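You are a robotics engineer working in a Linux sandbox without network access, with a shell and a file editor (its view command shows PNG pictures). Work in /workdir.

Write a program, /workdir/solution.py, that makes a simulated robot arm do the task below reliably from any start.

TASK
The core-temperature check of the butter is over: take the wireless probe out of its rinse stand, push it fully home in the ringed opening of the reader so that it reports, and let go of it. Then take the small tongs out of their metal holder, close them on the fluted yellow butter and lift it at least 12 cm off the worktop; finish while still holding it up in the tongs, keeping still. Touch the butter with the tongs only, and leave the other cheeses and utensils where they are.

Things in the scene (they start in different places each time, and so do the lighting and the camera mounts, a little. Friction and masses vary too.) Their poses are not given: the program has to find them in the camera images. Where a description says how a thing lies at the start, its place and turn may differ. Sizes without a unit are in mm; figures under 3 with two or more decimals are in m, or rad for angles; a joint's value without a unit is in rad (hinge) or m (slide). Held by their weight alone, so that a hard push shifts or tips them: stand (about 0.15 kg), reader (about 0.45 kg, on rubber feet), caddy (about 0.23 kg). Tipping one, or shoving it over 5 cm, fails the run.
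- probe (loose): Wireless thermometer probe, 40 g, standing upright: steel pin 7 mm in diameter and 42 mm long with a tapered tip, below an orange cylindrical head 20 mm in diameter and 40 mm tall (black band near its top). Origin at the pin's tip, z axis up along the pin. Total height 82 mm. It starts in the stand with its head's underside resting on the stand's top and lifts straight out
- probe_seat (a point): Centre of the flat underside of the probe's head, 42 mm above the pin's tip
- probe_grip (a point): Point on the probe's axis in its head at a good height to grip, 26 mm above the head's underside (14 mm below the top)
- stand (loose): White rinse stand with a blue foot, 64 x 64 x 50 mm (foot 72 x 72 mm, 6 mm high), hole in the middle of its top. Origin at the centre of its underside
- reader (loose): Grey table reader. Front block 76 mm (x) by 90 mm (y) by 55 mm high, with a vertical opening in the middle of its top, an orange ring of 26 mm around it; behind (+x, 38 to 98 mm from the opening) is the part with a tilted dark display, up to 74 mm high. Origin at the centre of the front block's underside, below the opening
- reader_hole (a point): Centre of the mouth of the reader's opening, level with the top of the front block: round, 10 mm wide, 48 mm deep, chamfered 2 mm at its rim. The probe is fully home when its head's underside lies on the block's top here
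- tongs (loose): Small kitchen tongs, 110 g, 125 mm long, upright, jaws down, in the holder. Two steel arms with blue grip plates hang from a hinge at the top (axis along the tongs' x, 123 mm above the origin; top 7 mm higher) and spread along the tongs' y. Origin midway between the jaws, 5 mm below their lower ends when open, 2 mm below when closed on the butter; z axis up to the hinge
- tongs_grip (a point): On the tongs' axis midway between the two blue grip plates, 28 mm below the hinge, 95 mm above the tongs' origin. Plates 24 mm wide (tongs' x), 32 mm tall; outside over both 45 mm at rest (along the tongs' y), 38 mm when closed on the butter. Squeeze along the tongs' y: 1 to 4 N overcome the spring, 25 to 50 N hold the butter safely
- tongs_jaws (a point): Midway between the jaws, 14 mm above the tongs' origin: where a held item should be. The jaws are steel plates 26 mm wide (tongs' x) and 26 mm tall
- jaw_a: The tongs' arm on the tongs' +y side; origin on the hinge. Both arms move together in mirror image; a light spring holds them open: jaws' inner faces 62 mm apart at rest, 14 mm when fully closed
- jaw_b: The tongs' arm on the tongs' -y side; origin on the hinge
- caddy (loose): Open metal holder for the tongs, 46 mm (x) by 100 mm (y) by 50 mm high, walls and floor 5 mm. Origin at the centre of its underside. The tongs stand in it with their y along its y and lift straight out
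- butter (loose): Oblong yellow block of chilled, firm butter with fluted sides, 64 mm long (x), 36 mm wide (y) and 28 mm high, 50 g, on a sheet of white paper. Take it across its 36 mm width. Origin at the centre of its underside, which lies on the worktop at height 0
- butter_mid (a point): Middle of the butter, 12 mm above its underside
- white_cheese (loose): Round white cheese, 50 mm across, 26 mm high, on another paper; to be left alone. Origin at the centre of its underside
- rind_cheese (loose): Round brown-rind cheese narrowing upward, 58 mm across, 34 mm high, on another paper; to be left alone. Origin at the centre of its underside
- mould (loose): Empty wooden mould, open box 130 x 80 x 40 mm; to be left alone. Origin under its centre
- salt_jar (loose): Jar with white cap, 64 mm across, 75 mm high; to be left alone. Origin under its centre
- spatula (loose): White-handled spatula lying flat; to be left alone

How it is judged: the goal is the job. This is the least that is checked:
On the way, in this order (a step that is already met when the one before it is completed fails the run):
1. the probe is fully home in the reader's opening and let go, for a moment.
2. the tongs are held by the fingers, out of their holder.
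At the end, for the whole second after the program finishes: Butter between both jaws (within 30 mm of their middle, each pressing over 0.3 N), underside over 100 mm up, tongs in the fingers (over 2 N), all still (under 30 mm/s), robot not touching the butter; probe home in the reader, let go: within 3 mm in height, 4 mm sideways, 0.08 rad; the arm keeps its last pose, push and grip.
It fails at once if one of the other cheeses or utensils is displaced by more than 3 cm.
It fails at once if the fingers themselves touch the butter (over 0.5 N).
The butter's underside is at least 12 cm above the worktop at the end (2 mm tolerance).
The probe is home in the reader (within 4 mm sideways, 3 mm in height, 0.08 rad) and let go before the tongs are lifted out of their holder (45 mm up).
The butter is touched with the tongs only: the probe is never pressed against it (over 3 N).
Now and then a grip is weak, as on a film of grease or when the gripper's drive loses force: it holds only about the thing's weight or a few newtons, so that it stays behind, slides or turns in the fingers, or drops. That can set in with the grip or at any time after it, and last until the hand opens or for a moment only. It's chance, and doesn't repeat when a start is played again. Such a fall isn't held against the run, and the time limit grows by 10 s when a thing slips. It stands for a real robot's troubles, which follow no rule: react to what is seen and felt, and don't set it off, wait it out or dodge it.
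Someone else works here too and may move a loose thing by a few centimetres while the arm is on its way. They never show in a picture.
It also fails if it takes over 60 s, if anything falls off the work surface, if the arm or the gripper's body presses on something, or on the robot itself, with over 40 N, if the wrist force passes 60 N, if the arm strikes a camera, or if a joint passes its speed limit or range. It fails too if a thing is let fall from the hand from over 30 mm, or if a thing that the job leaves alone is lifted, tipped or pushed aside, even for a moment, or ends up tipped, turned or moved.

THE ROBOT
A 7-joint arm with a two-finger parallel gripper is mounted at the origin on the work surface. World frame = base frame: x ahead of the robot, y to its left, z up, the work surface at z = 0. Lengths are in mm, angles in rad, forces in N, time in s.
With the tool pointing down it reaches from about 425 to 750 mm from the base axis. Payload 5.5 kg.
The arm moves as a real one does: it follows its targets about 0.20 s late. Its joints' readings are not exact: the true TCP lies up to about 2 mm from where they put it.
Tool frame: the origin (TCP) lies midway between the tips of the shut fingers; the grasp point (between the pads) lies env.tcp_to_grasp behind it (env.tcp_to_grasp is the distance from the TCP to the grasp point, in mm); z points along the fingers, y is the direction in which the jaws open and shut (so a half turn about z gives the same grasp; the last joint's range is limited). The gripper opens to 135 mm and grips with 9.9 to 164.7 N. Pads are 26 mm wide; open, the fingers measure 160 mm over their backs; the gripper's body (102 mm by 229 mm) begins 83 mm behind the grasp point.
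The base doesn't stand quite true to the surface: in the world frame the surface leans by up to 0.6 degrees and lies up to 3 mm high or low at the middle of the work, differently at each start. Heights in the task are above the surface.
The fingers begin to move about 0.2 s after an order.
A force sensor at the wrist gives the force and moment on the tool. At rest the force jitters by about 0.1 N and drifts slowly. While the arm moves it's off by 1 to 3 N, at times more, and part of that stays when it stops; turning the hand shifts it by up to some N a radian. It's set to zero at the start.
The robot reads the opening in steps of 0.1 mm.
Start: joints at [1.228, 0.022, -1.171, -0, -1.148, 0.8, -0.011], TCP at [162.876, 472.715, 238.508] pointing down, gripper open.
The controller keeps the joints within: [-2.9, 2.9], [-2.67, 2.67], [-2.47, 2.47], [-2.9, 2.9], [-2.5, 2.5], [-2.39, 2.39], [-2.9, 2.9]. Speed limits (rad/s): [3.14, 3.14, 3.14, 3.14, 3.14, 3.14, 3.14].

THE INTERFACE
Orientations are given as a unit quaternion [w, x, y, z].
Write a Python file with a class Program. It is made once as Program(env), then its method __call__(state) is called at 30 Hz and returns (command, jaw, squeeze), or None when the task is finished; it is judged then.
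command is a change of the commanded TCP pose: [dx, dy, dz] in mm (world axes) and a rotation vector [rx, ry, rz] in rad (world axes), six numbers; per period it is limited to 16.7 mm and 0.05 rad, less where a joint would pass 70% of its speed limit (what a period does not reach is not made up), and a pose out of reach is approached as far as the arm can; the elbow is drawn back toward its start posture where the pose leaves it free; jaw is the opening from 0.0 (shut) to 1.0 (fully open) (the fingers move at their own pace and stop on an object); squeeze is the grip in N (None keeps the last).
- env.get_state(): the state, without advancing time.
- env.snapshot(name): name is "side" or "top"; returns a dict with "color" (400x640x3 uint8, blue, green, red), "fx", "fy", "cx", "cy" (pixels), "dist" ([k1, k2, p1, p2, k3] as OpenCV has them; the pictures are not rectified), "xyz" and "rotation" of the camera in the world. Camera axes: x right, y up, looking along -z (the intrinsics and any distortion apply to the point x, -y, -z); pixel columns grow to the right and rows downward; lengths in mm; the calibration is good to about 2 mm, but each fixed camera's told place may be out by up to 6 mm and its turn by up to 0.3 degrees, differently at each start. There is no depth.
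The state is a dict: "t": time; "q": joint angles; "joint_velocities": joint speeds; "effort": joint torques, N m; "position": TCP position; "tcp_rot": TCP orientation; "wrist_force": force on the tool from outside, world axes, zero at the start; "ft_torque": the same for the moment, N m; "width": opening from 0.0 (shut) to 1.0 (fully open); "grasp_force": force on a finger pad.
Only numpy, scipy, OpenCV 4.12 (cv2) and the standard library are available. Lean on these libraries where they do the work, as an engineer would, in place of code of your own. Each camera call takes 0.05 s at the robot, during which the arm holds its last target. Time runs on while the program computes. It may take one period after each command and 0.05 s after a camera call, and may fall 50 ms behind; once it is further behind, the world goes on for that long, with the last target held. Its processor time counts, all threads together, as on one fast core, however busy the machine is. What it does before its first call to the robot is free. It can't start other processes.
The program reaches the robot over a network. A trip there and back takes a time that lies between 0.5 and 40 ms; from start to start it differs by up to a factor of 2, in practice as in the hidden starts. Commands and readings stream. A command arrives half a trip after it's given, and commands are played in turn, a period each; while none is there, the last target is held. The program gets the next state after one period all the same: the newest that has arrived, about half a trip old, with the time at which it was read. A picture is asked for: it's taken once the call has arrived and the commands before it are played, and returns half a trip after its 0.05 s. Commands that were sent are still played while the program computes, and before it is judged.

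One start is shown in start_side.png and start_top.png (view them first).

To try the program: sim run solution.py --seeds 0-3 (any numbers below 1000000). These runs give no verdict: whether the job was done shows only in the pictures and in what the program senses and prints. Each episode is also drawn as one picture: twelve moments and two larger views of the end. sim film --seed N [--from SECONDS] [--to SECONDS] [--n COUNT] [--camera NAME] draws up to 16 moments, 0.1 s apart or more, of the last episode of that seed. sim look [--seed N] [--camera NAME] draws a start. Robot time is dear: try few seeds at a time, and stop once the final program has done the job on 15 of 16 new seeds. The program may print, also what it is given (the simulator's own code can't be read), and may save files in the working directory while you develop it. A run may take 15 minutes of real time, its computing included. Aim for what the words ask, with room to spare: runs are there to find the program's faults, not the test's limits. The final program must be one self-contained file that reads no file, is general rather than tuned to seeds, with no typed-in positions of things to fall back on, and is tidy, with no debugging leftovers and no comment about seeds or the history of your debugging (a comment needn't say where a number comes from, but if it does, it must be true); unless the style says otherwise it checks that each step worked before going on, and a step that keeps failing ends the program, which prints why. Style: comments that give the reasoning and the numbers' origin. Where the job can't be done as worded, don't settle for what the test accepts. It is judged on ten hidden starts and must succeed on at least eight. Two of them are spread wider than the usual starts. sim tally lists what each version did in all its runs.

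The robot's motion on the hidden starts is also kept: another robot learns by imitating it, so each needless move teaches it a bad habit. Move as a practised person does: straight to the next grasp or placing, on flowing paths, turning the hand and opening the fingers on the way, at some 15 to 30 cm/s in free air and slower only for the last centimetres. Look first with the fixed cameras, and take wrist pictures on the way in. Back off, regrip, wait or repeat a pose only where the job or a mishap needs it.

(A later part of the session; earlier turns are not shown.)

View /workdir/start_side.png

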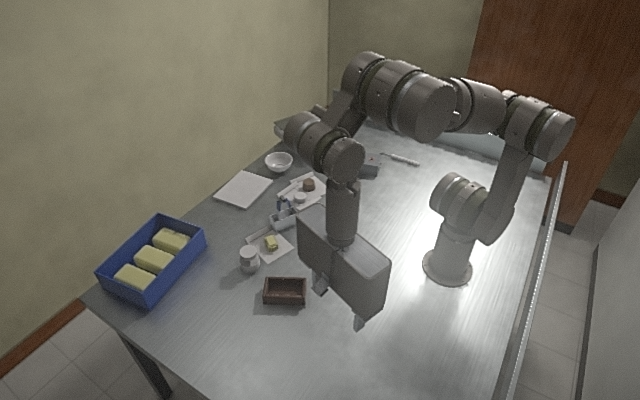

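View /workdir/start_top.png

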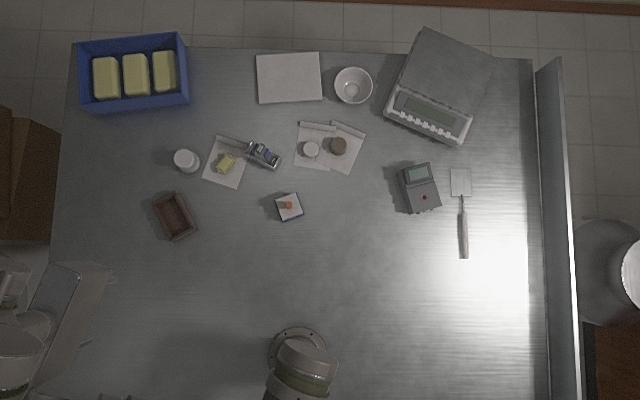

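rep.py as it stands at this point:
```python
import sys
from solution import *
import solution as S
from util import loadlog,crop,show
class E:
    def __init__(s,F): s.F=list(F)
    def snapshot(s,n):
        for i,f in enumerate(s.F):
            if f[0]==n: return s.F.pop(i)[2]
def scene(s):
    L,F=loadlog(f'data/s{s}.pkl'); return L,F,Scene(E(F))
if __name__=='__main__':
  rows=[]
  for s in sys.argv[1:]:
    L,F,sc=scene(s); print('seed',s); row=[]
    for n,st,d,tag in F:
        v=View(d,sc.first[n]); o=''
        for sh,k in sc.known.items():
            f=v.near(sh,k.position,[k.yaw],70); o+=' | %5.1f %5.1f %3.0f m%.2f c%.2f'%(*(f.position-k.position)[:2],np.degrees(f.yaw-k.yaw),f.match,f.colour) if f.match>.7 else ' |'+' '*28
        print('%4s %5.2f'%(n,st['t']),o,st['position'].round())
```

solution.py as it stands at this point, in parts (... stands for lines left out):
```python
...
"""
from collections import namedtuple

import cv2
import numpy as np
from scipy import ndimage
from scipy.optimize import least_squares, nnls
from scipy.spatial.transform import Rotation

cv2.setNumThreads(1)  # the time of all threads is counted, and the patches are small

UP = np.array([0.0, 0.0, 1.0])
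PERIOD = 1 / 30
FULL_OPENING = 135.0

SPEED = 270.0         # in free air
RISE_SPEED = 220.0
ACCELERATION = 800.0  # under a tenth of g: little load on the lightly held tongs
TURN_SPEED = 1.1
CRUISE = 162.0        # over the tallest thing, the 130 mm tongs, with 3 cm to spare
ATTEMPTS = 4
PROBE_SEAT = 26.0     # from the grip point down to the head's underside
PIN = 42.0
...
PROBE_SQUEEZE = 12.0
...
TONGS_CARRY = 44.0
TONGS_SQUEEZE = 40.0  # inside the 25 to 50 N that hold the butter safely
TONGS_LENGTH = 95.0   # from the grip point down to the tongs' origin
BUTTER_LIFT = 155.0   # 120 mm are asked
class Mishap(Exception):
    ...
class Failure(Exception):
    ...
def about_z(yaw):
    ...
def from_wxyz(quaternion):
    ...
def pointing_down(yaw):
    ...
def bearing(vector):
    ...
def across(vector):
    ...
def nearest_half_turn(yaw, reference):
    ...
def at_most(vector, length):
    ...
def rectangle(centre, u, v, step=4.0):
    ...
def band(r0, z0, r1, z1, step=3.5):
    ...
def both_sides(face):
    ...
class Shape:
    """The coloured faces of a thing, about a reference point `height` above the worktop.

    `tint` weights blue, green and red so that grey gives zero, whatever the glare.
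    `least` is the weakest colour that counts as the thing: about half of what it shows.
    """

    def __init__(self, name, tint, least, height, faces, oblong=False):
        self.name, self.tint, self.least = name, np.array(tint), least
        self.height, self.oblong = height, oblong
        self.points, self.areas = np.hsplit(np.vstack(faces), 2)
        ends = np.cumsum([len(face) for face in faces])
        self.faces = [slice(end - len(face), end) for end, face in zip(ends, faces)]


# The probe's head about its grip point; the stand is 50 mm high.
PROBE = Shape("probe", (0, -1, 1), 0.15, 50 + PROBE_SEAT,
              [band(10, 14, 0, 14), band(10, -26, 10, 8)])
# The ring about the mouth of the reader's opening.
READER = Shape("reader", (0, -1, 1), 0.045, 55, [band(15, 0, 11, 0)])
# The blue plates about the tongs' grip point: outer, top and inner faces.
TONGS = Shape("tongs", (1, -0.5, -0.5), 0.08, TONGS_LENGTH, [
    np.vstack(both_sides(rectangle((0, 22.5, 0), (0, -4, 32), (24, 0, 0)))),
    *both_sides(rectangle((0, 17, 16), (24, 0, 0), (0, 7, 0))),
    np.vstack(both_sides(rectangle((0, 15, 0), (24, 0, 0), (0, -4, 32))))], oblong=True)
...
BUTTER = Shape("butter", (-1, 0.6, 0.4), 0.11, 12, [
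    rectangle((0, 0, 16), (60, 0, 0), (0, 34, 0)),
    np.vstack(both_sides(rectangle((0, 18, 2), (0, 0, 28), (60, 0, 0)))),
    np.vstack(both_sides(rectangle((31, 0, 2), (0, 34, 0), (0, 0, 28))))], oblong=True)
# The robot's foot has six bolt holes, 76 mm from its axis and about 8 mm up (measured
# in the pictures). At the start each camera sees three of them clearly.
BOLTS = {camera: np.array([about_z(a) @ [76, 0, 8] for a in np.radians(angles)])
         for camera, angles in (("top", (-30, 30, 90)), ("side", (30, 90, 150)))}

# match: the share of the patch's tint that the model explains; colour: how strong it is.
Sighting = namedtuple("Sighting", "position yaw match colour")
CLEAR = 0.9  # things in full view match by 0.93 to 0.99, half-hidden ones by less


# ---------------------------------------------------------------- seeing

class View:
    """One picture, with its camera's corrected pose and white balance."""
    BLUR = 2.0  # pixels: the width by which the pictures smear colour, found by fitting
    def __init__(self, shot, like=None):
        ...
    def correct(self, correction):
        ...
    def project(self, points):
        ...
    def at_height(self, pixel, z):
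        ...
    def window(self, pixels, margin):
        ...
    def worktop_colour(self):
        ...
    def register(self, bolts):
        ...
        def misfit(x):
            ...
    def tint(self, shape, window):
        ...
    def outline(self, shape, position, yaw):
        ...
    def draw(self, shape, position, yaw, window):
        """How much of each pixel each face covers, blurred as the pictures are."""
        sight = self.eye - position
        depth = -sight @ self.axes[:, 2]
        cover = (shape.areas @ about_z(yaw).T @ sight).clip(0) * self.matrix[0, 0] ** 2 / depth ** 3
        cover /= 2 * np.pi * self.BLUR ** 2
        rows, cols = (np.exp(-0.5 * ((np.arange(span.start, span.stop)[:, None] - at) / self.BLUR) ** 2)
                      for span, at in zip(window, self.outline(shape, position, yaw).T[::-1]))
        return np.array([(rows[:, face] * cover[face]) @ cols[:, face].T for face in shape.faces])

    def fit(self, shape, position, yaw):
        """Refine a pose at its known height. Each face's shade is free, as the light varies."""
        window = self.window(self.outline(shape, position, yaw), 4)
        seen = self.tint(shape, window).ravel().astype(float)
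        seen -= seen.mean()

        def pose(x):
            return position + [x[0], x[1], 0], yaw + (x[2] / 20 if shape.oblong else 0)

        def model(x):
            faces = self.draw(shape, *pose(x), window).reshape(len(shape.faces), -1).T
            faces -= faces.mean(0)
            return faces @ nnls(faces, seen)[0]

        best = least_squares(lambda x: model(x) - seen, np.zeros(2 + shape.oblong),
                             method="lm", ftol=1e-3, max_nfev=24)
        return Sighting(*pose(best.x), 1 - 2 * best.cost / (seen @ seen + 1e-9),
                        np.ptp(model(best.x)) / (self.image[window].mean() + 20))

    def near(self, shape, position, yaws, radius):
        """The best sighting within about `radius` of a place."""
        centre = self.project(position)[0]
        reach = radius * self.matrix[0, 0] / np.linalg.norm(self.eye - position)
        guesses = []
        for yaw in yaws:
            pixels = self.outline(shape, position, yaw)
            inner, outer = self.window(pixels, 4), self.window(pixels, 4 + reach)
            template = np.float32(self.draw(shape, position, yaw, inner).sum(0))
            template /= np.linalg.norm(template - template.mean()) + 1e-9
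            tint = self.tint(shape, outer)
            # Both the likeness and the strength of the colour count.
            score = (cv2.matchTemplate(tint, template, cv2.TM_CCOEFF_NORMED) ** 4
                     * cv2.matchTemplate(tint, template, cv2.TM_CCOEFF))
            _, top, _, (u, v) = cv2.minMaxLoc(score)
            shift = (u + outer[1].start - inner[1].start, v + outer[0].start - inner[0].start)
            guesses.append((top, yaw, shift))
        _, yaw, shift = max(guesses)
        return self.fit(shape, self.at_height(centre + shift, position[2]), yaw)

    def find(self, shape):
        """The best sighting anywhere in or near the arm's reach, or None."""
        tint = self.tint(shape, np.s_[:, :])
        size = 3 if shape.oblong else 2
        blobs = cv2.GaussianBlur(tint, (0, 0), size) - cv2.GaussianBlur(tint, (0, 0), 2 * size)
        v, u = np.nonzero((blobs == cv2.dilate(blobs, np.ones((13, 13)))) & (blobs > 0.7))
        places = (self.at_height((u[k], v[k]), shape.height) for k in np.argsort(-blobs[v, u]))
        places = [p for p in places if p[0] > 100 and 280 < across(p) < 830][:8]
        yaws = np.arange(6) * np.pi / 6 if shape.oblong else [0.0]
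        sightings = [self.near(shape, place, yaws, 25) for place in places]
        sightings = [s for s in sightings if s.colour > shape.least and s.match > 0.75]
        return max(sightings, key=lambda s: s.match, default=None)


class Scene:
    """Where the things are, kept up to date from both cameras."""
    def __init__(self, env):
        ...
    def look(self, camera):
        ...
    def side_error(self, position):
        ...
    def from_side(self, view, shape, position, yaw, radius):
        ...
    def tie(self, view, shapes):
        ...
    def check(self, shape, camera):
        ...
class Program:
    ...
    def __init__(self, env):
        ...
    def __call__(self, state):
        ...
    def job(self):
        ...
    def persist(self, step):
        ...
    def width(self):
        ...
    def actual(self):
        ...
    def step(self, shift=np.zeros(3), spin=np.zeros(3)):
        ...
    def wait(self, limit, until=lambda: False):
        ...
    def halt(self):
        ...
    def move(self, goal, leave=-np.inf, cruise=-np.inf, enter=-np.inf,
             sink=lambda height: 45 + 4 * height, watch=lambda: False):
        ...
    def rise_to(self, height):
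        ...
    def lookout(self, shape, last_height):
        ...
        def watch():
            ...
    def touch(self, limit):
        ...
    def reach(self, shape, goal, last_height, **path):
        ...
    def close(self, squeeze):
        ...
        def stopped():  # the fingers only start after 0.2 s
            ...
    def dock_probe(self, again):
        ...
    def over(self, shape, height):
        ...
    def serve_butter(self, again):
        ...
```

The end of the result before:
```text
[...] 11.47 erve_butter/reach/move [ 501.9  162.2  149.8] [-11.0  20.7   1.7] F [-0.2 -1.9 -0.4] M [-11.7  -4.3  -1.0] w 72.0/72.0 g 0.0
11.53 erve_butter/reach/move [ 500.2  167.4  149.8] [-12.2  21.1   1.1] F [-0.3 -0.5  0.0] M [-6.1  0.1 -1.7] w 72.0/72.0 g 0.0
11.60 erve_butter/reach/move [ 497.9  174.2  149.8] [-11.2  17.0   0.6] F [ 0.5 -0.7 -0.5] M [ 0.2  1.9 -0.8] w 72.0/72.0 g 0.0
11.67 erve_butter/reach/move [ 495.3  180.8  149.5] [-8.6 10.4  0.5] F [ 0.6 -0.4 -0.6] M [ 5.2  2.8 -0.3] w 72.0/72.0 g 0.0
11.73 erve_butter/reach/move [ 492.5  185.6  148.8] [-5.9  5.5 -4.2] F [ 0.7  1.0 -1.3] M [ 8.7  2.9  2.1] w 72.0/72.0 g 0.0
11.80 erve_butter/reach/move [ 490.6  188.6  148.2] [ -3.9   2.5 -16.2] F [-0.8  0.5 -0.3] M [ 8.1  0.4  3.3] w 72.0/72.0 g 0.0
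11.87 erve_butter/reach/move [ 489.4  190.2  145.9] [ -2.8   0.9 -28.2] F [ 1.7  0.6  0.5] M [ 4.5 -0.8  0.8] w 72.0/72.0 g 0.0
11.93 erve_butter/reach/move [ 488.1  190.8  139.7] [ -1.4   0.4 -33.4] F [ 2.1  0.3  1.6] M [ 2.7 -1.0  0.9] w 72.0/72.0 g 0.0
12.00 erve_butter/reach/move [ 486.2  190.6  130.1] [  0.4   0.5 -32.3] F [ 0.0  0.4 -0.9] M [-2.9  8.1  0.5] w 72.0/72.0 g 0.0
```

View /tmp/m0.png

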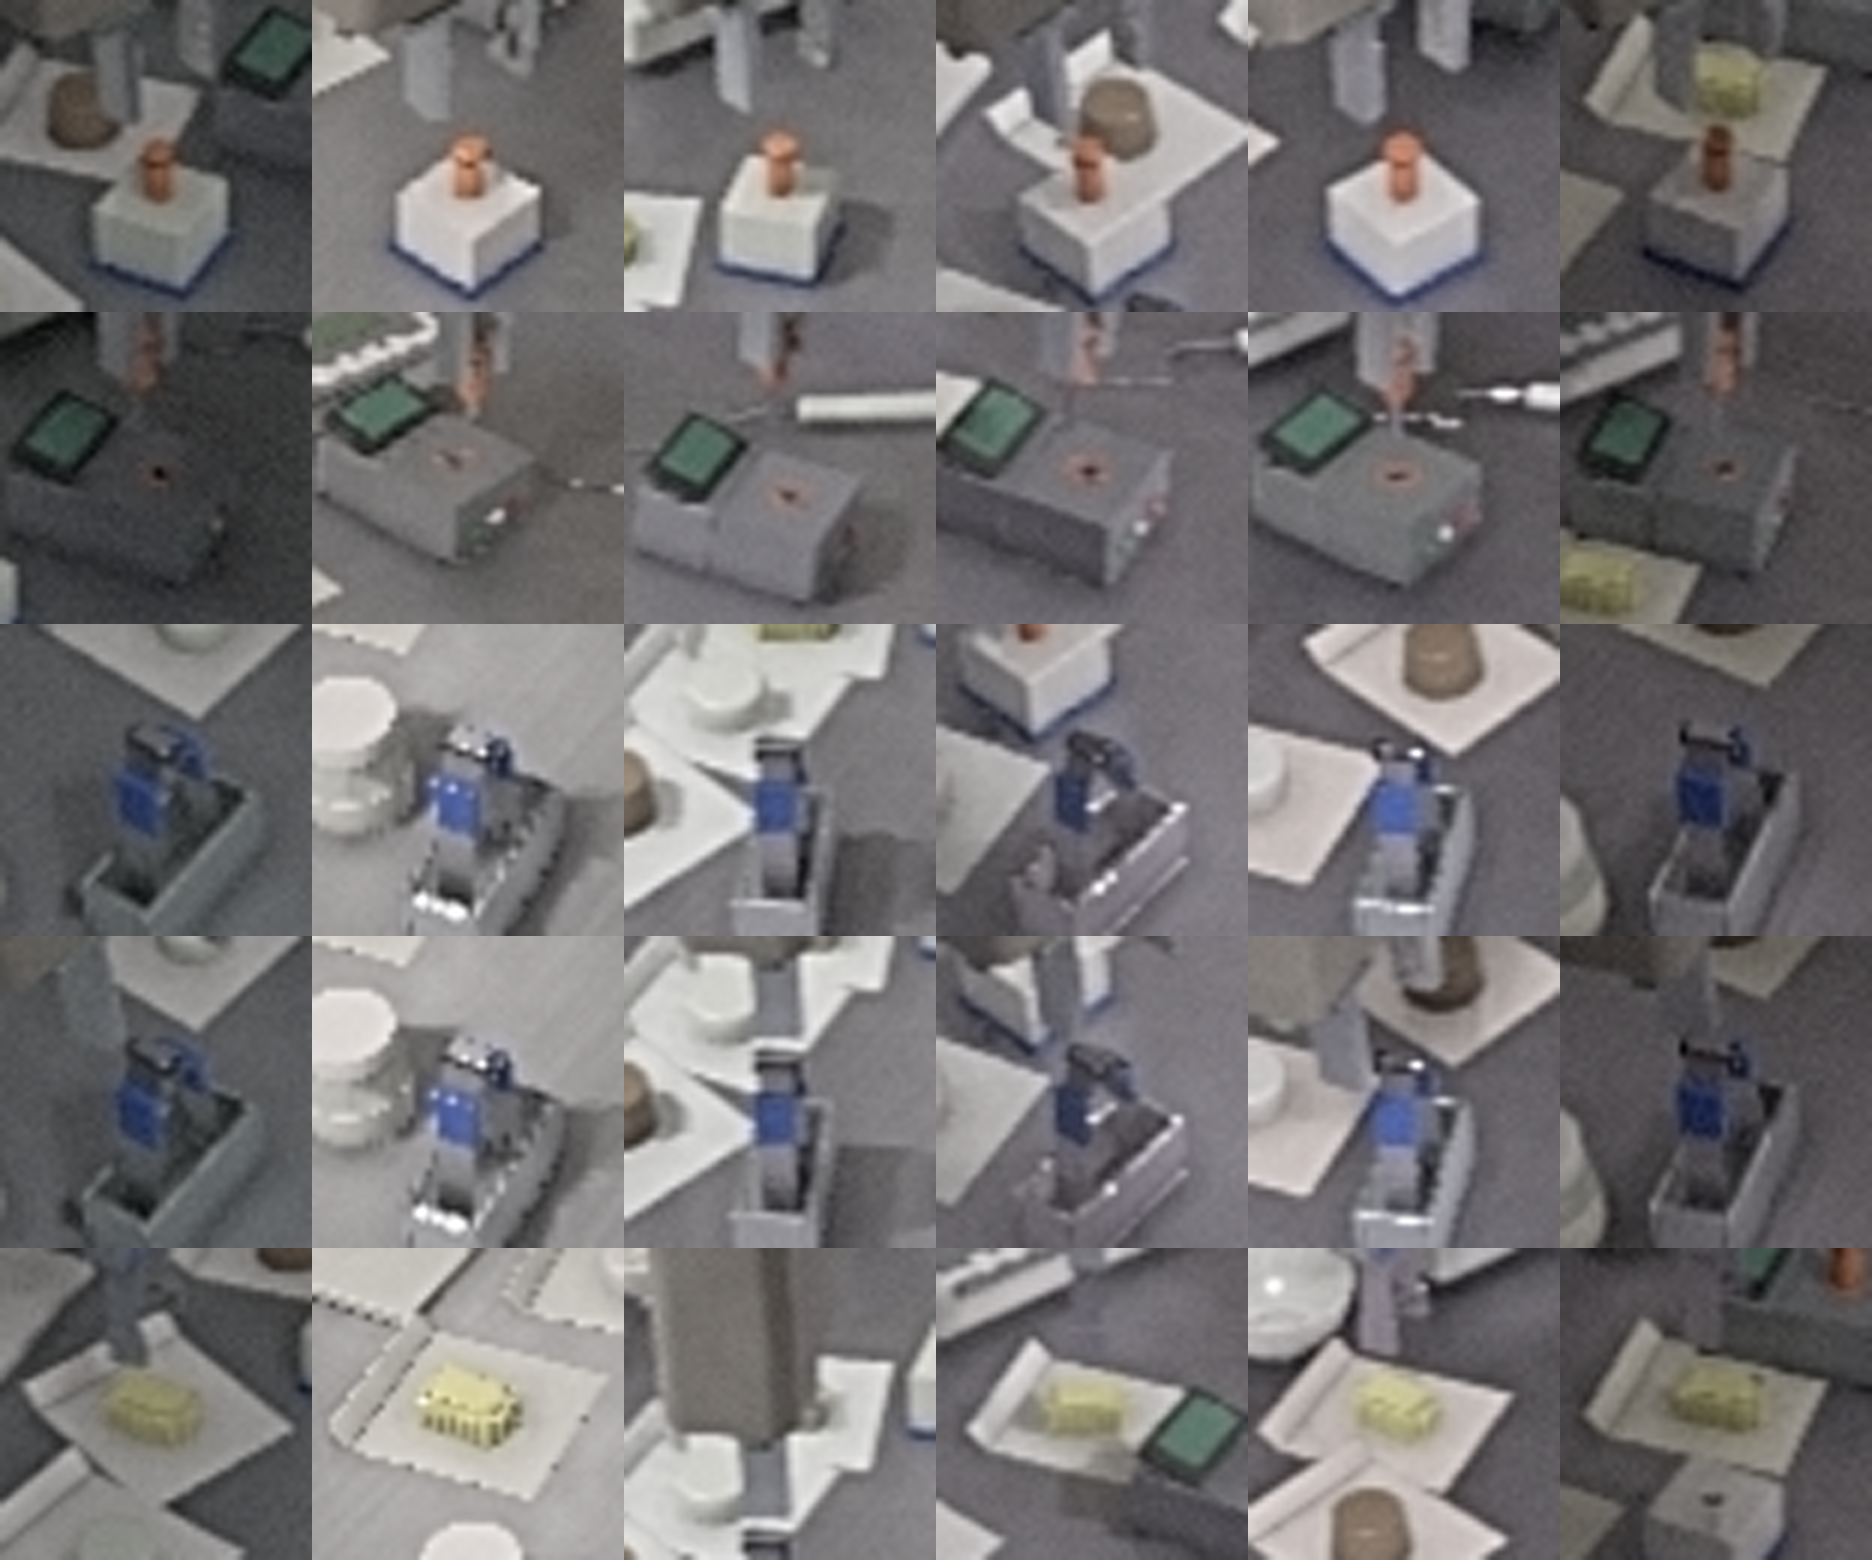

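```bash
cd /workdir; python3 - <<'E'
s=open('solution.py').read()
s=s.replace('''    def __init__(self, name, tint, least, height, faces, oblong=False):
        self.name, self.tint, self.least = name, np.array(tint), least
        self.height, self.oblong = height, oblong
''','''    def __init__(self, name, tint, least, height, faces, oblong=False, screens=()):
        self.name, self.tint, self.least = name, np.array(tint), least
        self.height, self.oblong, self.screens = height, oblong, screens
''')
s=s.replace('''for end, face in zip(ends, faces)]
''','''for end, face in zip(ends, faces)]

    def shown(self, sight):
        """Each sample's area as seen from the direction `sight`, in the thing's own axes."""
        area = (self.areas @ sight).clip(0)
        for y, half_width, top in self.screens:
            run = (y - self.points[:, 1]) / (sight[1] + 1e-9)
            x, _, z = (self.points + run[:, None] * sight).T
            area *= 1 - (run > 0) * expit(half_width - abs(x)) * expit(top - z)
        return area
''')
s=s.replace("from scipy.spatial.transform import Rotation\n","from scipy.spatial.transform import Rotation\nfrom scipy.special import expit\n")
s=s.replace("(shape.areas @ about_z(yaw).T @ sight).clip(0) *","shape.shown(sight @ about_z(yaw)) *")
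a=s.index("    def fit(self"); b=s.index("    def find(self")
s=s[:a]+'''    def fit(self, shape, position, yaw):
        """Refine a pose at its known height."""
        window = self.window(self.outline(shape, position, yaw), 6)
        # Only the thing and a narrow border count, so that its neighbours do not pull.
        weight = self.draw(shape, position, yaw, window).sum(0).ravel()
        weight = weight / (weight + 0.03 * weight.max() + 1e-9) + 1e-9

        def contrast(values):
            return (values - np.average(values, -1, weight ** 2, keepdims=True)) * weight

        seen = contrast(self.tint(shape, window).ravel())
        # The light shades each face differently, but none may simply drop out.
        count = len(shape.faces)
        alike = ALIKE * (np.eye(count) - 1 / count)

        def pose(x):
            return position + [x[0], x[1], 0], yaw + (x[2] / 20 if shape.oblong else 0)

        def model(x):
            faces = contrast(self.draw(shape, *pose(x), window).reshape(count, -1)).T
            shades = nnls(np.vstack([faces, alike * np.linalg.norm(faces)]), np.r_[seen, np.zeros(count)])[0]
            return faces @ shades

        best = least_squares(lambda x: model(x) - seen, np.zeros(2 + shape.oblong),
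                             method="lm", ftol=1e-3, max_nfev=24)
        return Sighting(*pose(best.x), 1 - 2 * best.cost / (seen @ seen + 1e-9),
                        np.ptp(model(best.x)) / (self.image[window].mean() + 20))

    def near(self, shape, position, yaws, radius):
        """The best sighting within `radius` of a place."""
        rim = self.project([position + about_z(a) @ [radius, 0, 0] for a in np.arange(12) * np.pi / 6])
        centre = self.project(position)[0]
        guesses = []
        for yaw in yaws:
            pixels = self.outline(shape, position, yaw)
            inner, outer = self.window(pixels, 4), self.window(pixels, 4 + abs(rim - centre).max())
            unshifted = np.array([inner[1].start - outer[1].start, inner[0].start - outer[0].start])
            template = np.float32(self.draw(shape, position, yaw, inner).sum(0))
            template /= np.linalg.norm(template - template.mean()) + 1e-9
            tint = self.tint(shape, outer)
            # Both the likeness and the strength of the colour count.
            score = (cv2.matchTemplate(tint, template, cv2.TM_CCOEFF_NORMED) ** 4
                     * cv2.matchTemplate(tint, template, cv2.TM_CCOEFF))
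            inside = cv2.fillConvexPoly(np.zeros(score.shape, np.uint8), np.int32(np.round(rim - centre + unshifted)), 1)
            _, top, _, place = cv2.minMaxLoc(score, inside)
            guesses.append((top, yaw, place - unshifted))
        _, yaw, shift = max(guesses, key=lambda guess: guess[0])
        return self.fit(shape, self.at_height(centre + shift, position[2]), yaw)

'''+s[b:]
s=s.replace("CLEAR = 0.9","ALIKE = 0.3\nCLEAR = 0.9")
open('solution.py','w').write(s)
E
cp data/ex0.pkl data/s0.pkl
cat > tune.py <<'E'
from rep import *
np.set_printoptions(precision=2,suppress=True,linewidth=200)
def tongs(y0=22.5,sl=.15,th=7,zc=0,h=32,hw=14,top=36):
    u=np.array([0,-sl,1])*h; X=(24,0,0); n=np.array([0,1,sl])*th; c=np.array([0,y0,zc])
    return Shape("tongs",(1,-.5,-.5),.08,95,[np.vstack(both_sides(rectangle(c,u,X))),np.vstack(both_sides(rectangle(c+u/2-n/2,X,n))),
      np.vstack(both_sides(rectangle(c-n/2+(12,0,0),n,u))+both_sides(rectangle(c-n/2-(12,0,0),u,n)))],True,[(0,hw,top)])
def butter(l=60,w=34,top=16,L=62,W=36):
    h=top+12
    return Shape("butter",(-1,.6,.4),.1,12,[rectangle((0,0,top),(l,0,0),(0,w,0)),np.vstack(both_sides(rectangle((0,(w+W)/4,top-h/2),(0,(w-W)/2,h),((l+L)/2,0,0)))),
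      np.vstack(both_sides(rectangle(((l+L)/4,0,top-h/2),(0,(w+W)/2,0),((l-L)/2,0,h))))],True)
D=[]
for s,i,j in ((0,10,10),(1,1,1),(2,1,1),(3,1,1),(4,1,1),(5,1,1),(6,1,4)):
    L,F,sc=scene(s); sd=[f for f in F if f[0]=='side']; D.append((sc,{TONGS:View(sd[i][2],sc.first['side']),BUTTER:View(sd[j][2],sc.first['side'])}))
def ev(sh,ref,name):
    o=[]
    for sc,V in D:
        k=sc.known[ref]; a=sc.first['top'].fit(sh,k.position,k.yaw); b=V[ref].fit(sh,a.position,a.yaw); b=V[ref].fit(sh,b.position,b.yaw)
        o.append([*(b.position-a.position)[:2],np.degrees(b.yaw-a.yaw),100*a.match,100*b.match,*(a.position-k.position)[:2]])
    o=np.array(o); print(name,o.mean(0),o[:,:3].std(0),o[:,3:5].min(0))
if __name__=='__main__':
  for kw in ({},dict(sl=.25),dict(sl=.35),dict(th=4),dict(th=10),dict(zc=-4),dict(hw=8),dict(y0=20),dict(sl=.25,th=4),dict(sl=.25,th=10),dict(top=20)): ev(tongs(**kw),TONGS,kw)
  for kw in ({},dict(top=12),dict(l=52,w=28),dict(l=52,w=28,L=66,W=40),dict(l=56,w=30,L=70,W=44),dict(l=54,w=30,top=12,L=68,W=42),dict(l=64,w=36,L=64)): ev(butter(**kw),BUTTER,kw)
  for a in (.1,.3,1,3): S.ALIKE=a; ev(tongs(),TONGS,a); ev(butter(),BUTTER,a)
  for s,t in ((2,5.3),(3,3.7)):
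    L,F,sc=scene(s); l=min(L,key=lambda l:abs(l['t']-t)); d=l['position']-sc.known[READER].position*[1,1,0]; print(d,across(d),np.linalg.norm(d))
E
OMP_NUM_THREADS=1 python3 tune.py
```

```text
{} [ 2.01 -2.39 -0.19 95.23 96.37  0.61 -0.96] [2.63 3.34 4.26] [91.1  90.74]
{'sl': 0.25} [ 1.95 -3.73 -0.22 93.14 96.67  1.07 -0.12] [2.48 3.2  3.33] [83.33 91.42]
{'sl': 0.35} [ 2.08 -5.1  -0.07 91.61 95.64  1.42  0.66] [2.52 3.34 2.34] [81.46 90.14]
{'th': 4} [ 2.02 -2.7   0.01 90.64 94.77  0.45 -1.22] [3.02 3.53 5.87] [88.83 90.96]
{'th': 10} [ 1.09 -2.59 -1.63 93.3  97.41  0.98 -0.25] [2.74 3.52 4.08] [84.42 92.86]
{'zc': -4} [ 3.85 -5.86  0.49 95.31 97.06  1.2  -0.03] [2.51 3.11 3.99] [91.06 92.67]
{'hw': 8} [ 2.22 -2.43  0.35 95.23 96.11  0.61 -0.96] [2.67 3.5  5.51] [91.1  91.09]
{'y0': 20} [-0.25 -0.8  -5.65 86.31 97.45  1.02 -0.44] [3.08 3.68 5.77] [70.69 94.78]
{'sl': 0.25, 'th': 4} [ 1.53 -3.55 -1.18 91.91 95.28  0.76 -0.66] [3.05 3.27 4.71] [86.85 91.06]
{'sl': 0.25, 'th': 10} [ 1.4  -4.51 -1.31 89.73 96.84  1.5   0.72] [2.56 3.51 3.12] [75.65 91.42]
{'top': 20} [ 2.03 -3.23 -1.46 95.23 95.56  0.61 -0.96] [2.75 3.25 4.01] [91.1  91.24]
{} [-2.17  6.26 -2.49 97.43 97.42 -0.16  0.02] [2.19 3.71 2.6 ] [96.57 96.89]
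{'top': 12} [-0.73  2.58 -2.7  97.47 98.12  0.94 -0.06] [2.35 3.57 2.82] [96.65 97.54]
{'l': 52, 'w': 28} [-1.63  3.18  0.08 99.02 98.25  2.64 -0.15] [1.88 3.94 1.32] [98.87 97.62]
{'l': 52, 'w': 28, 'L': 66, 'W': 40} [-1.04  2.59 -0.5  98.45 97.51  2.17 -0.07] [2.07 3.94 1.19] [98.25 97.23]
{'l': 56, 'w': 30, 'L': 70, 'W': 44} [-1.02  3.65 -2.14 98.09 96.06  0.4  -0.  ] [2.08 3.89 1.82] [97.57 95.6 ]
{'l': 54, 'w': 30, 'top': 12, 'L': 68, 'W': 42} [ 0.18  0.32 -1.83 98.38 97.89  2.04 -0.04] [2.39 3.62 1.41] [98.22 97.41]
{'l': 64, 'w': 36, 'L': 64} [-2.99  7.41 -4.87 94.88 96.72 -0.8   0.01] [2.87 3.76 4.97] [93.43 95.91]
0.1 [ 3.02 -2.24  0.47 96.14 96.47  0.19 -1.1 ] [2.92 3.52 4.28] [92.1  89.55]
0.1 [-2.36  6.58 -2.58 98.72 97.93 -0.71  0.09] [2.43 3.7  2.33] [98.15 97.53]
0.3 [ 2.01 -2.39 -0.19 95.23 96.37  0.61 -0.96] [2.63 3.34 4.26] [91.1  90.74]
0.3 [-2.17  6.26 -2.49 97.43 97.42 -0.16  0.02] [2.19 3.71 2.6 ] [96.57 96.89]
1 [ 0.99 -3.16 -1.09 87.4  96.05  1.19 -0.07] [2.82 3.21 4.96] [74.26 91.98]
1 [-1.46  2.88 -1.18 93.77 95.23  2.46 -0.12] [2.06 3.53 2.55] [93.26 94.37]
3 [ 0.75 -3.77 -1.6  82.83 95.94  1.41  0.52] [2.9  3.24 4.78] [65.23 92.01]
3 [-1.32  1.96 -1.12 93.04 94.8   3.08 -0.13] [2.26 3.66 2.77] [92.26 93.83]
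[-41.49 109.93 161.97] 117.4969983828887 200.10096059335976
[182.9  226.74  98.93] 291.31337857783024 307.6547588980981
```

```bash
cd /workdir; OMP_NUM_THREADS=1 python3 - <<'E'
from tune import *
S.ALIKE=.25
for kw in (dict(y0=24,th=9),dict(y0=24,th=11),dict(y0=24,th=10,sl=.1),dict(y0=23,th=9,sl=.1),dict(y0=22.5,th=8,sl=.1),dict(y0=22.5,th=9,sl=.05),dict(y0=23,th=9,sl=.1,zc=2),dict(y0=24,th=10,sl=.12,zc=2,hw=16)): ev(tongs(**kw),TONGS,kw)
for kw in (dict(l=52,w=28,top=15),dict(l=50,w=26),dict(l=52,w=27,L=60,W=34),dict(l=54,w=28,L=58,W=34),dict(l=52,w=28,L=64,W=36)): ev(butter(**kw),BUTTER,kw)
for s in (1,3,4,5,6):
    L,F,sc=scene(s); i=[k for k,l in enumerate(L) if 'halt' in l['tag']][0]; f=np.array([l['wrist_force'] for l in L[i-50:i+12]]); f-=f[:8].mean(0)
    print(s,L[i]['position'],'lat',np.abs(f[:48,:2]).max(0),'z',f[:,2].max())
L,F,sc=scene(6); show(L,2.8,18,4)
E
```

```text
{'y0': 24, 'th': 9} [ 3.15 -3.15  2.19 95.71 95.18  0.49 -1.08] [2.92 3.59 4.24] [92.95 87.74]
{'y0': 24, 'th': 11} [ 2.35 -3.34  0.88 95.5  96.23  0.76 -0.58] [2.97 3.63 4.15] [91.56 89.75]
{'y0': 24, 'th': 10, 'sl': 0.1} [ 2.97 -2.58  1.97 95.55 95.08  0.4  -1.24] [2.97 3.67 4.38] [92.31 87.58]
{'y0': 23, 'th': 9, 'sl': 0.1} [ 2.3  -1.96  0.46 96.04 96.15  0.42 -1.17] [2.89 3.62 4.48] [93.16 89.84]
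{'y0': 22.5, 'th': 8, 'sl': 0.1} [ 2.1  -1.69 -0.13 95.91 96.38  0.39 -1.21] [2.83 3.53 4.6 ] [92.93 90.65]
{'y0': 22.5, 'th': 9, 'sl': 0.05} [ 0.99 -0.6  -1.79 95.84 96.26  0.26 -1.39] [3.99 4.06 6.89] [93.17 91.36]
{'y0': 23, 'th': 9, 'sl': 0.1, 'zc': 2} [ 1.47 -0.32  0.18 96.   95.77  0.13 -1.63] [2.97 3.64 4.71] [93.2  89.33]
{'y0': 24, 'th': 10, 'sl': 0.12, 'zc': 2, 'hw': 16} [ 1.91 -1.36  0.81 95.8  94.78  0.19 -1.57] [3.03 3.48 3.38] [92.95 86.32]
{'l': 52, 'w': 28, 'top': 15} [-1.41  2.61  0.01 99.19 98.58  2.72 -0.17] [2.02 3.91 1.29] [99.04 97.9 ]
{'l': 50, 'w': 26} [-1.72  2.61  0.39 99.21 98.5   3.37 -0.28] [2.06 4.12 1.37] [98.98 97.65]
{'l': 52, 'w': 27, 'L': 60, 'W': 34} [-1.82  3.36  0.49 99.26 98.6   2.72 -0.27] [1.76 4.08 1.5 ] [99.13 97.87]
{'l': 54, 'w': 28, 'L': 58, 'W': 34} [-1.67  3.8   0.13 99.19 98.46  1.95 -0.26] [1.6  3.92 2.29] [98.98 97.9 ]
{'l': 52, 'w': 28, 'L': 64, 'W': 36} [-1.56  3.29  0.21 99.06 98.26  2.32 -0.2 ] [2.04 4.   1.27] [98.91 97.73]
1 [ 476.78 -214.52   71.37] lat [2.47 2.69] z 19.932797050211484
3 [ 341.84 -337.15   68.02] lat [2.1  1.52] z 18.67181454413212
4 [ 414.48 -185.57   71.87] lat [1.61 2.14] z 22.447638164375874
5 [ 482.15 -260.17   68.7 ] lat [1.3  1.17] z 20.86512302797467
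6 [ 542.38 -250.45   70.41] lat [4.43 1.72] z 19.795966477390067
2.80 dock_probe/reach/move [ 480.5   21.8  171.7] [ 22.2 -32.7 -29.5] F [ 1.9 -4.8  1.6] M [-12.7 -13.0 -10.6] w 56.0/56.0 g 0.0
2.93 dock_probe/reach/move [ 491.0    2.0  157.7] [ 14.4 -16.6 -42.8] F [-0.4 -4.3 -1.3] M [-14.3  11.3 -11.9] w 56.0/56.0 g 0.0
3.12 dock_probe/reach/move [503.4 -10.8 128.1] [  2.0  -3.8 -39.4] F [ 1.8 -2.9  0.2] M [-11.8  -6.3 -12.8] w 56.0/56.0 g 0.0
3.25 dock_probe/reach/move [504.9 -13.0 105.5] [  0.5  -1.6 -32.3] F [ 0.6 -3.0  0.6] M [ -9.0  -2.0 -12.0] w 56.0/56.0 g 0.0
3.38 dock_probe/reach/move [505.3 -13.6  85.7] [  0.1  -1.0 -21.2] F [ 0.7 -3.4 -0.6] M [ -7.2  -2.1 -12.6] w 56.0/56.0 g 0.0
3.58 dock_probe/close/wait [505.3 -13.9  69.4] [ 0.0 -0.8 -4.8] F [ 1.2 -3.8 -0.6] M [ -6.0  -1.7 -12.1] w 56.0/0.0 g 0.0
3.71 dock_probe/close/wait [505.5 -13.9  66.3] [-0.1 -0.7 -1.8] F [ 0.9 -3.3 -0.2] M [ -7.5  -1.2 -11.8] w 45.0/0.0 g 0.0
3.84 dock_probe/close/wait [505.6 -14.0  65.5] [-0.2 -0.6 -1.0] F [ 0.7 -3.8  0.2] M [  0.7  -1.3 -13.1] w 19.6/0.0 g 14.1
3.98 dock_probe/move [505.7 -14.0  65.5] [-0.3 -0.6  9.7] F [ 0.2 -2.8  4.3] M [  3.0  21.6 -11.5] w 19.6/0.0 g 12.0
4.11 dock_probe/move [506.3 -14.0  66.1] [-0.9 -0.6 38.2] F [-0.4 -3.8 -3.4] M [ -8.3  10.7 -12.2] w 19.6/0.0 g 12.0
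4.24 dock_probe/move [506.1 -14.0  82.3] [-0.7 -0.6 51.3] F [ 1.4 -2.6 -1.7] M [ -7.0   6.1 -12.5] w 19.6/0.0 g 12.0
4.38 dock_probe/move [506.8 -14.1 109.6] [-0.4 -7.4 46.7] F [ 2.4 -1.2 -0.2] M [ -7.6  -1.3 -12.5] w 19.6/0.0 g 12.0
4.51 dock_probe/move [507.9 -17.2 135.5] [  2.5 -29.4  26.5] F [ 0.7 -3.0  0.5] M [  6.2  -2.0 -13.2] w 19.6/0.0 g 12.0
4.64 dock_probe/move [510.7 -32.2 154.4] [  5.2 -50.0   7.6] F [ 1.9 -1.6  1.8] M [  5.5  -5.8 -11.3] w 19.6/0.0 g 12.0
4.78 dock_probe/move [512.4 -59.8 161.0] [  9.1 -57.9   1.0] F [ 1.8 -2.6  0.9] M [ -1.5   6.4 -12.2] w 19.6/0.0 g 12.0
4.91 dock_probe/move [517.6 -93.2 162.4] [  9.5 -60.1  -0.4] F [ 2.6 -2.1 -1.6] M [ -5.4  -2.0 -12.6] w 19.6/0.0 g 12.0
5.04 dock_probe/move [ 523.1 -128.2  162.8] [  9.6 -60.7  -0.8] F [ 1.7 -2.8 -0.1] M [ -8.0  -0.6 -12.3] w 19.6/0.0 g 12.0
5.17 dock_probe/move [ 528.6 -163.6  163.0] [  9.0 -57.2  -2.7] F [ 1.6 -3.7 -0.7] M [ -7.0  -1.4 -12.1] w 19.6/0.0 g 12.0
5.31 dock_probe/move [ 533.9 -197.5  162.3] [  6.9 -44.2 -13.4] F [ 1.8 -3.4 -1.1] M [-13.5  -1.3 -10.8] w 19.6/0.0 g 12.0
5.44 dock_probe/move [ 538.0 -224.7  155.9] [  4.3 -26.0 -19.8] F [ 2.8 -3.5 -0.1] M [-16.9  -2.0 -11.8] w 19.6/0.0 g 12.0
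5.62 dock_probe/move [ 539.2 -243.9  141.8] [  3.1  -6.8 -19.2] F [ 1.3 -3.9 -0.4] M [-15.4  -1.5 -11.8] w 19.6/0.0 g 12.0
5.76 dock_probe/move [ 542.7 -249.1  134.1] [ -0.4  -1.6 -19.6] F [ 0.2 -3.3  0.6] M [-11.6  -7.4 -11.3] w 19.6/0.0 g 12.0
5.89 dock_probe/move [ 542.8 -250.0  123.0] [ -0.5  -0.7 -14.4] F [ 1.9 -3.7 -1.1] M [ -8.2  -1.2 -13.9] w 19.6/0.0 g 12.0
6.03 dock_probe/move [ 542.6 -250.1  114.6] [ -0.3  -0.6 -12.2] F [ 0.9 -4.1 -0.7] M [ -5.8  -0.5 -11.3] w 19.6/0.0 g 12.0
6.16 dock_probe/move [ 542.3 -250.2  107.7] [  0.0  -0.5 -14.1] F [-0.8 -4.7  1.2] M [-60.6  57.0 -11.5] w 19.6/0.0 g 12.0
6.29 dock_probe/move [ 542.2 -250.3   99.8] [  0.1  -0.4 -15.5] F [-0.5 -4.6  1.2] M [-48.9  53.7 -11.5] w 19.6/0.0 g 12.0
6.42 dock_probe/move [ 542.2 -250.3   90.8] [  0.1  -0.4 -14.6] F [-0.8 -3.3  0.7] M [-43.8  58.4 -13.1] w 19.6/0.0 g 12.0
6.56 dock_probe/move [ 542.2 -250.3   82.1] [ 0.1 -0.4 -9.1] F [-1.6 -4.9  0.0] M [-40.1  62.4 -11.4] w 19.6/0.0 g 12.0
6.69 dock_probe/move [ 542.2 -250.3   76.3] [ 0.1 -0.4 -5.5] F [-0.7 -3.8  0.0] M [-26.5  55.5 -12.1] w 19.6/0.0 g 12.0
6.83 dock_probe/move [ 542.3 -250.4   73.2] [ 0.0 -0.3 -4.5] F [-0.8 -4.0  0.7] M [-26.4  61.8 -11.6] w 19.6/0.0 g 12.0
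6.96 dock_probe/move [ 542.4 -250.4   70.8] [-0.1 -0.3 -4.2] F [-0.9 -3.6  0.9] M [-19.8  58.8 -11.8] w 19.6/0.0 g 12.0
7.09 dock_probe/wait [ 542.5 -250.5   70.3] [-0.1  0.1  0.1] F [-5.6 -4.1 18.8] M [-32.7 168.6 -13.6] w 19.6/72.0 g 12.0
7.22 dock_probe/wait [ 542.5 -250.5   70.3] [-0.1  0.1  0.1] F [-5.5 -4.1 18.8] M [-31.3 168.0 -12.5] w 19.6/72.0 g 12.0
7.36 erve_butter/reach/move [ 542.8 -250.6   70.2] [-0.5  0.1 10.9] F [ 0.9 -2.8  0.7] M [ -2.3  -0.1 -12.4] w 38.3/72.0 g 0.0
7.49 erve_butter/reach/move [ 543.9 -251.1   71.5] [-1.5  0.7 38.7] F [ 1.9 -3.8 -2.9] M [ -6.7  -1.4 -12.3] w 64.5/72.0 g 0.0
7.62 erve_butter/reach/move [ 543.2 -250.8   88.1] [-0.9  3.8 51.4] F [ 1.7 -3.2 -2.9] M [ -4.2   1.1 -12.2] w 71.5/72.0 g 0.0
7.76 erve_butter/reach/move [ 543.1 -250.7  115.3] [-1.8 24.4 52.0] F [ 2.4 -5.7  0.0] M [-24.1  -1.1 -12.5] w 72.0/72.0 g 0.0
7.89 erve_butter/reach/move [ 542.4 -240.3  143.9] [-2.5 49.2 37.8] F [ 0.1 -4.9  1.9] M [-26.7  -2.1 -12.3] w 72.0/72.0 g 0.0
8.03 erve_butter/reach/move [ 541.6 -213.4  167.9] [-3.3 58.2 14.1] F [ 0.1 -3.6 -0.9] M [ -8.2  11.9 -10.7] w 72.0/72.0 g 0.0
8.16 erve_butter/reach/move [ 542.7 -180.5  181.8] [-5.9 61.2  0.2] F [ 1.8 -3.4  2.3] M [ -9.3  -6.8 -10.9] w 72.0/72.0 g 0.0
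8.29 erve_butter/reach/move [ 538.1 -143.9  184.6] [-2.8 60.7 -2.6] F [ 0.0 -3.1 -0.6] M [ -5.8   2.5 -10.7] w 72.0/72.0 g 0.0
8.43 erve_butter/reach/move [ 536.9 -108.2  185.3] [-3.2 60.9 -3.3] F [ 1.4 -1.1  0.9] M [ -6.1  -2.7 -11.5] w 72.0/72.0 g 0.0
8.56 erve_butter/reach/move [535.4 -72.3 185.4] [-3.2 61.0 -3.4] F [ 2.1 -1.4  1.2] M [ -5.0  -2.1 -10.3] w 72.0/72.0 g 0.0
8.69 erve_butter/reach/move [533.9 -36.4 185.5] [-3.3 61.0 -3.5] F [ 0.8 -3.3  2.3] M [ -6.2  -2.3 -10.0] w 72.0/72.0 g 0.0
8.82 erve_butter/reach/move [532.5  -0.4 185.5] [-3.4 61.1 -3.5] F [ 1.4 -2.4  0.1] M [ -5.6  -0.8 -10.1] w 72.0/72.0 g 0.0
8.96 erve_butter/reach/move [ 530.8   35.5  185.5] [-3.3 61.1 -3.5] F [ 1.4 -1.9 -0.3] M [-5.1 -4.8 -9.3] w 72.0/72.0 g 0.0
9.14 erve_butter/reach/move [ 526.2   78.2  185.5] [-0.2 54.3 -3.5] F [-0.2 -1.8  1.1] M [-12.9  13.8  -8.6] w 72.0/72.0 g 0.0
9.28 erve_butter/reach/move [ 525.1  108.9  185.3] [-0.6 59.7 -3.3] F [ 1.1 -3.3 -0.2] M [-10.0   2.1  -9.4] w 72.0/72.0 g 0.0
9.41 erve_butter/reach/move [ 525.1  143.4  185.5] [-2.1 61.1 -3.5] F [ 2.8 -1.9 -0.5] M [-5.9 -1.3 -9.1] w 72.0/72.0 g 0.0
9.54 erve_butter/reach/move [ 523.6  178.8  185.6] [-2.1 61.7 -3.6] F [ 0.4 -2.2  0.3] M [-5.4 -2.6 -8.2] w 72.0/72.0 g 0.0
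9.68 erve_butter/reach/move [ 522.2  214.5  185.7] [-2.3 61.9 -3.7] F [ 1.2 -1.7 -0.2] M [-3.2 -1.3 -5.2] w 72.0/72.0 g 0.0
9.81 erve_butter/reach/move [ 520.8  250.3  185.9] [-2.2 57.2 -5.7] F [ 2.2 -2.6  1.2] M [-3.4 -1.5 -8.2] w 72.0/72.0 g 0.0
9.94 erve_butter/reach/move [ 519.4  284.1  185.2] [ -1.7  43.3 -18.5] F [ 0.2 -0.8  0.7] M [ 3.8 -1.7 -7.5] w 72.0/72.0 g 0.0
10.07 erve_butter/reach/move [ 518.4  310.6  177.5] [ -0.9  24.4 -27.7] F [ 1.4  0.4  2.2] M [ 8.6 -5.5 -6.4] w 72.0/72.0 g 0.0
10.26 erve_butter/reach/move [ 516.7  329.5  161.3] [  0.7   5.4 -40.9] F [ 1.6 -0.9  2.1] M [ 3.4 -0.3 -6.2] w 72.0/72.0 g 0.0
10.39 erve_butter/reach/move [ 518.3  334.2  140.5] [ -0.9   0.6 -41.0] F [ 0.1 -1.4 -1.4] M [ 0.3 -4.0 -5.9] w 72.0/72.0 g 0.0
10.53 erve_butter/reach/move [ 517.7  334.8  116.2] [ -0.3  -0.0 -28.6] F [ 2.0 -0.5 -1.4] M [-3.7 -1.1 -6.7] w 72.0/72.0 g 0.0
10.66 serve_butter/wait [ 517.6  335.1   98.4] [ -0.2  -0.3 -14.9] F [ 1.3 -2.7 -0.4] M [-4.1 -0.8 -5.6] w 72.0/44.0 g 0.0
10.79 serve_butter/wait [ 517.4  335.2   88.5] [-0.0 -0.3 -5.0] F [ 1.3 -2.2 -0.9] M [-3.2 -1.5 -5.8] w 72.0/44.0 g 0.0
10.93 serve_butter/wait [ 517.5  335.3   85.4] [-0.1 -0.5 -1.9] F [ 1.1 -1.6  0.2] M [-4.5 -1.1 -5.5] w 65.1/44.0 g 0.0
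11.06 serve_butter/wait [ 517.8  335.1   84.7] [-0.4 -0.3 -1.2] F [ 0.8 -1.8  5.2] M [-7.4  1.7 -6.3] w 46.3/44.0 g 4.2
11.19 erve_butter/reach/move [ 518.2  335.3   84.8] [-0.8 -0.4  4.0] F [ 0.8 -1.8 10.4] M [-4.9  8.0 -6.6] w 44.2/44.0 g 6.3
11.32 erve_butter/reach/move [ 518.3  335.3   84.8] [-0.8 -0.4 31.1] F [ 0.3 -2.2  9.1] M [-11.1  14.6  -6.6] w 44.1/44.0 g 6.1
11.46 erve_butter/reach/move [ 519.6  336.1   95.8] [-2.2 -1.3 49.5] F [ 0.9 -0.7 -0.7] M [-0.9 -6.3 -6.9] w 44.0/44.0 g 1.4
11.59 erve_butter/reach/move [ 518.6  335.5  119.4] [-0.8 -4.1 55.2] F [ 1.4 -3.1 -0.6] M [-3.7 -2.7 -5.5] w 44.0/44.0 g 1.4
11.72 erve_butter/reach/move [ 518.8  335.6  147.6] [  1.6 -24.9  47.3] F [ 3.1 -0.7 -0.7] M [ 0.8 -8.2 -7.6] w 44.0/44.0 g 1.4
11.86 erve_butter/reach/move [ 519.1  325.9  173.5] [  5.6 -50.0  25.0] F [ 2.4 -0.1  0.9] M [19.4  1.9 -5.7] w 44.0/44.0 g 1.4
11.99 erve_butter/reach/move [ 523.8  299.7  192.1] [  5.4 -59.5   6.4] F [ 1.8 -2.3  1.4] M [ 12.2 -15.1  -5.8] w 44.0/44.0 g 1.4
12.12 erve_butter/reach/move [ 526.4  265.2  199.4] [  7.3 -60.7  -0.9] F [ 0.8 -2.2  0.3] M [-8.2  8.6 -7.4] w 44.0/44.0 g 1.4
12.26 erve_butter/reach/move [ 530.8  229.9  200.5] [  7.3 -61.2  -2.0] F [ 0.8 -2.3 -0.6] M [-0.9 -3.1 -6.9] w 44.0/44.0 g 1.4
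12.39 erve_butter/reach/move [ 535.4  194.4  200.8] [  7.2 -61.3  -2.3] F [ 1.1 -1.0 -0.7] M [-2.2 -2.3 -6.3] w 44.0/44.0 g 1.4
12.53 erve_butter/reach/move [ 539.9  158.7  200.8] [  7.1 -61.4  -2.3] F [ 1.9 -0.5 -1.7] M [-3.3 -2.6 -7.6] w 44.0/44.0 g 1.4
12.72 erve_butter/reach/move [ 545.1  114.9  200.9] [  6.3 -53.3  -2.4] F [-1.0 -0.5 -1.3] M [ 3.4 -1.1 -6.9] w 44.0/44.0 g 1.4
12.85 erve_butter/reach/move [ 549.0   85.0  200.9] [  7.0 -59.1  -2.4] F [-0.9 -1.0 -1.3] M [ 1.6 -1.0 -6.3] w 44.0/44.0 g 1.4
12.98 erve_butter/reach/move [ 553.0   51.1  200.9] [  7.4 -60.9  -2.4] F [ 1.1 -2.5 -1.6] M [-2.3 -2.9 -6.1] w 44.0/44.0 g 1.4
13.12 erve_butter/reach/move [ 555.3   15.8  200.9] [  9.6 -61.4  -2.4] F [ 1.2 -0.4 -0.6] M [-2.4  8.1 -4.7] w 44.0/44.0 g 1.4
13.25 erve_butter/reach/move [560.5 -19.6 200.9] [  8.8 -61.7  -2.4] F [ 0.9 -2.2 -3.9] M [-3.4 -1.7 -6.3] w 44.0/44.0 g 1.4
13.38 erve_butter/reach/move [565.4 -55.2 201.1] [  7.6 -56.4  -8.0] F [ 1.0 -2.7 -1.1] M [-5.3 -0.8 -7.3] w 44.0/44.0 g 1.4
13.52 erve_butter/reach/move [569.6 -88.3 199.0] [  5.8 -42.2 -28.6] F [ 1.6 -0.7 -1.5] M [-15.1  -8.4  -8.3] w 44.0/44.0 g 1.4
13.65 erve_butter/reach/move [ 570.8 -113.5  188.6] [  5.4 -23.8 -44.9] F [ 0.7 -2.4  0.1] M [-12.8   9.9  -7.1] w 44.0/44.0 g 1.4
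13.78 erve_butter/reach/move [ 575.7 -129.6  165.6] [  0.6  -7.6 -48.8] F [ 2.4 -3.1  0.3] M [-17.0  -8.5  -7.3] w 44.0/44.0 g 1.4
13.97 erve_butter/reach/move [ 575.8 -135.7  132.1] [  0.5  -1.4 -18.6] F [ 1.1 -2.3 -3.1] M [-5.2  0.1 -7.4] w 44.0/44.0 g 1.4
14.10 erve_butter/reach/move [ 576.0 -136.7  119.5] [ 0.3 -0.4 15.6] F [ 0.7 -1.8 -3.1] M [-4.1 -0.6 -6.4] w 44.0/44.0 g 1.4
14.23 erve_butter/reach/move [ 577.7 -137.5  122.3] [-2.2  3.7 24.0] F [ 1.4 -2.1 -2.7] M [-5.7 -5.1 -7.0] w 44.0/44.0 g 1.4
14.37 erve_butter/reach/move [ 578.0 -137.6  135.0] [-4.3 10.8  8.6] F [ 1.8 -2.7  1.9] M [-7.7 -9.4 -6.4] w 44.0/44.0 g 1.4
14.50 erve_butter/reach/move [ 575.2 -134.2  138.3] [ -1.5   7.2 -15.0] F [ 1.6 -1.8 -0.8] M [ 0.4  4.1 -7.7] w 44.0/44.0 g 1.4
14.63 erve_butter/reach/move [ 572.9 -131.3  133.8] [  0.8   4.3 -30.9] F [ 1.3 -1.7 -0.3] M [-3.4  5.0 -8.3] w 44.0/44.0 g 1.4
14.77 erve_butter/reach/move [ 571.1 -129.0  115.3] [  2.6   2.0 -24.1] F [-0.0 -1.7 -2.2] M [-2.5  4.2 -8.4] w 44.0/44.0 g 1.4
14.90 serve_butter/wait [ 572.5 -128.0  101.2] [  1.2   1.1 -13.6] F [ 0.3 -1.3  0.4] M [ 0.7 -6.6 -7.9] w 44.0/44.0 g 1.5
15.03 erve_butter/close/wait [ 573.4 -127.6   93.4] [ 0.3  0.6 -5.9] F [ 1.1 -2.4 -0.8] M [-3.3 -1.6 -7.4] w 44.0/0.0 g 1.4
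15.17 erve_butter/close/wait [ 573.9 -127.4   91.0] [-0.2  0.4 -3.4] F [ 1.5 -1.9 -1.2] M [-4.7 -1.9 -8.3] w 44.0/0.0 g 1.5
15.30 ve_butter/rise_to/move [ 574.3 -127.4   90.4] [-0.6  0.4 -1.1] F [ 1.4 -1.9  0.9] M [ 3.3  2.3 -8.5] w 38.4/0.0 g 39.2
15.43 ve_butter/rise_to/move [ 574.3 -127.4   90.3] [-0.6  0.5 22.3] F [ 1.4 -1.8  1.1] M [-1.1  6.7 -7.4] w 38.4/0.0 g 39.2
15.57 ve_butter/rise_to/move [ 576.5 -127.9   97.3] [-2.8  1.0 44.7] F [ 1.5 -1.7 -3.8] M [ -5.3 -13.8  -7.4] w 38.4/0.0 g 39.2
15.70 ve_butter/rise_to/move [ 575.1 -127.6  119.3] [-1.4  0.6 52.0] F [ 0.7 -0.5 -2.0] M [-2.9  1.8 -7.2] w 38.4/0.0 g 39.2
15.83 ve_butter/rise_to/move [ 575.7 -127.7  146.1] [-1.9  0.8 54.6] F [ 1.0 -3.4 -2.2] M [-4.8 -2.2 -8.6] w 38.4/0.0 g 39.2
15.97 ve_butter/rise_to/move [ 576.3 -127.9  176.2] [-2.5  0.9 52.1] F [ 0.5 -1.7 -1.1] M [-4.9 -0.7 -8.2] w 38.4/0.0 g 39.2
16.10 ve_butter/rise_to/move [ 577.0 -128.0  208.3] [-3.3  1.1 34.1] F [-0.6 -1.4  1.5] M [-2.8  0.8 -7.6] w 38.4/0.0 g 39.2
16.23 serve_butter/wait [ 577.0 -128.0  230.8] [-3.2  1.1 11.5] F [ 1.7 -2.7  0.9] M [-3.7 -2.3 -8.8] w 38.4/0.0 g 39.2
16.37 serve_butter/wait [ 575.7 -127.6  239.5] [-2.0  0.6  2.8] F [ 1.4 -2.5 -0.9] M [-6.1  1.1 -8.0] w 38.4/0.0 g 39.2
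16.50 serve_butter/wait [ 574.6 -126.6  241.6] [-0.9 -0.4  0.8] F [ 1.3 -1.9 -1.5] M [-4.7  0.5 -8.0] w 38.4/0.0 g 39.2
16.63 serve_butter/wait [ 574.3 -126.5  242.3] [-0.5 -0.4  0.0] F [ 1.7 -2.3 -1.6] M [-5.2 -1.5 -9.0] w 38.4/0.0 g 39.2
```

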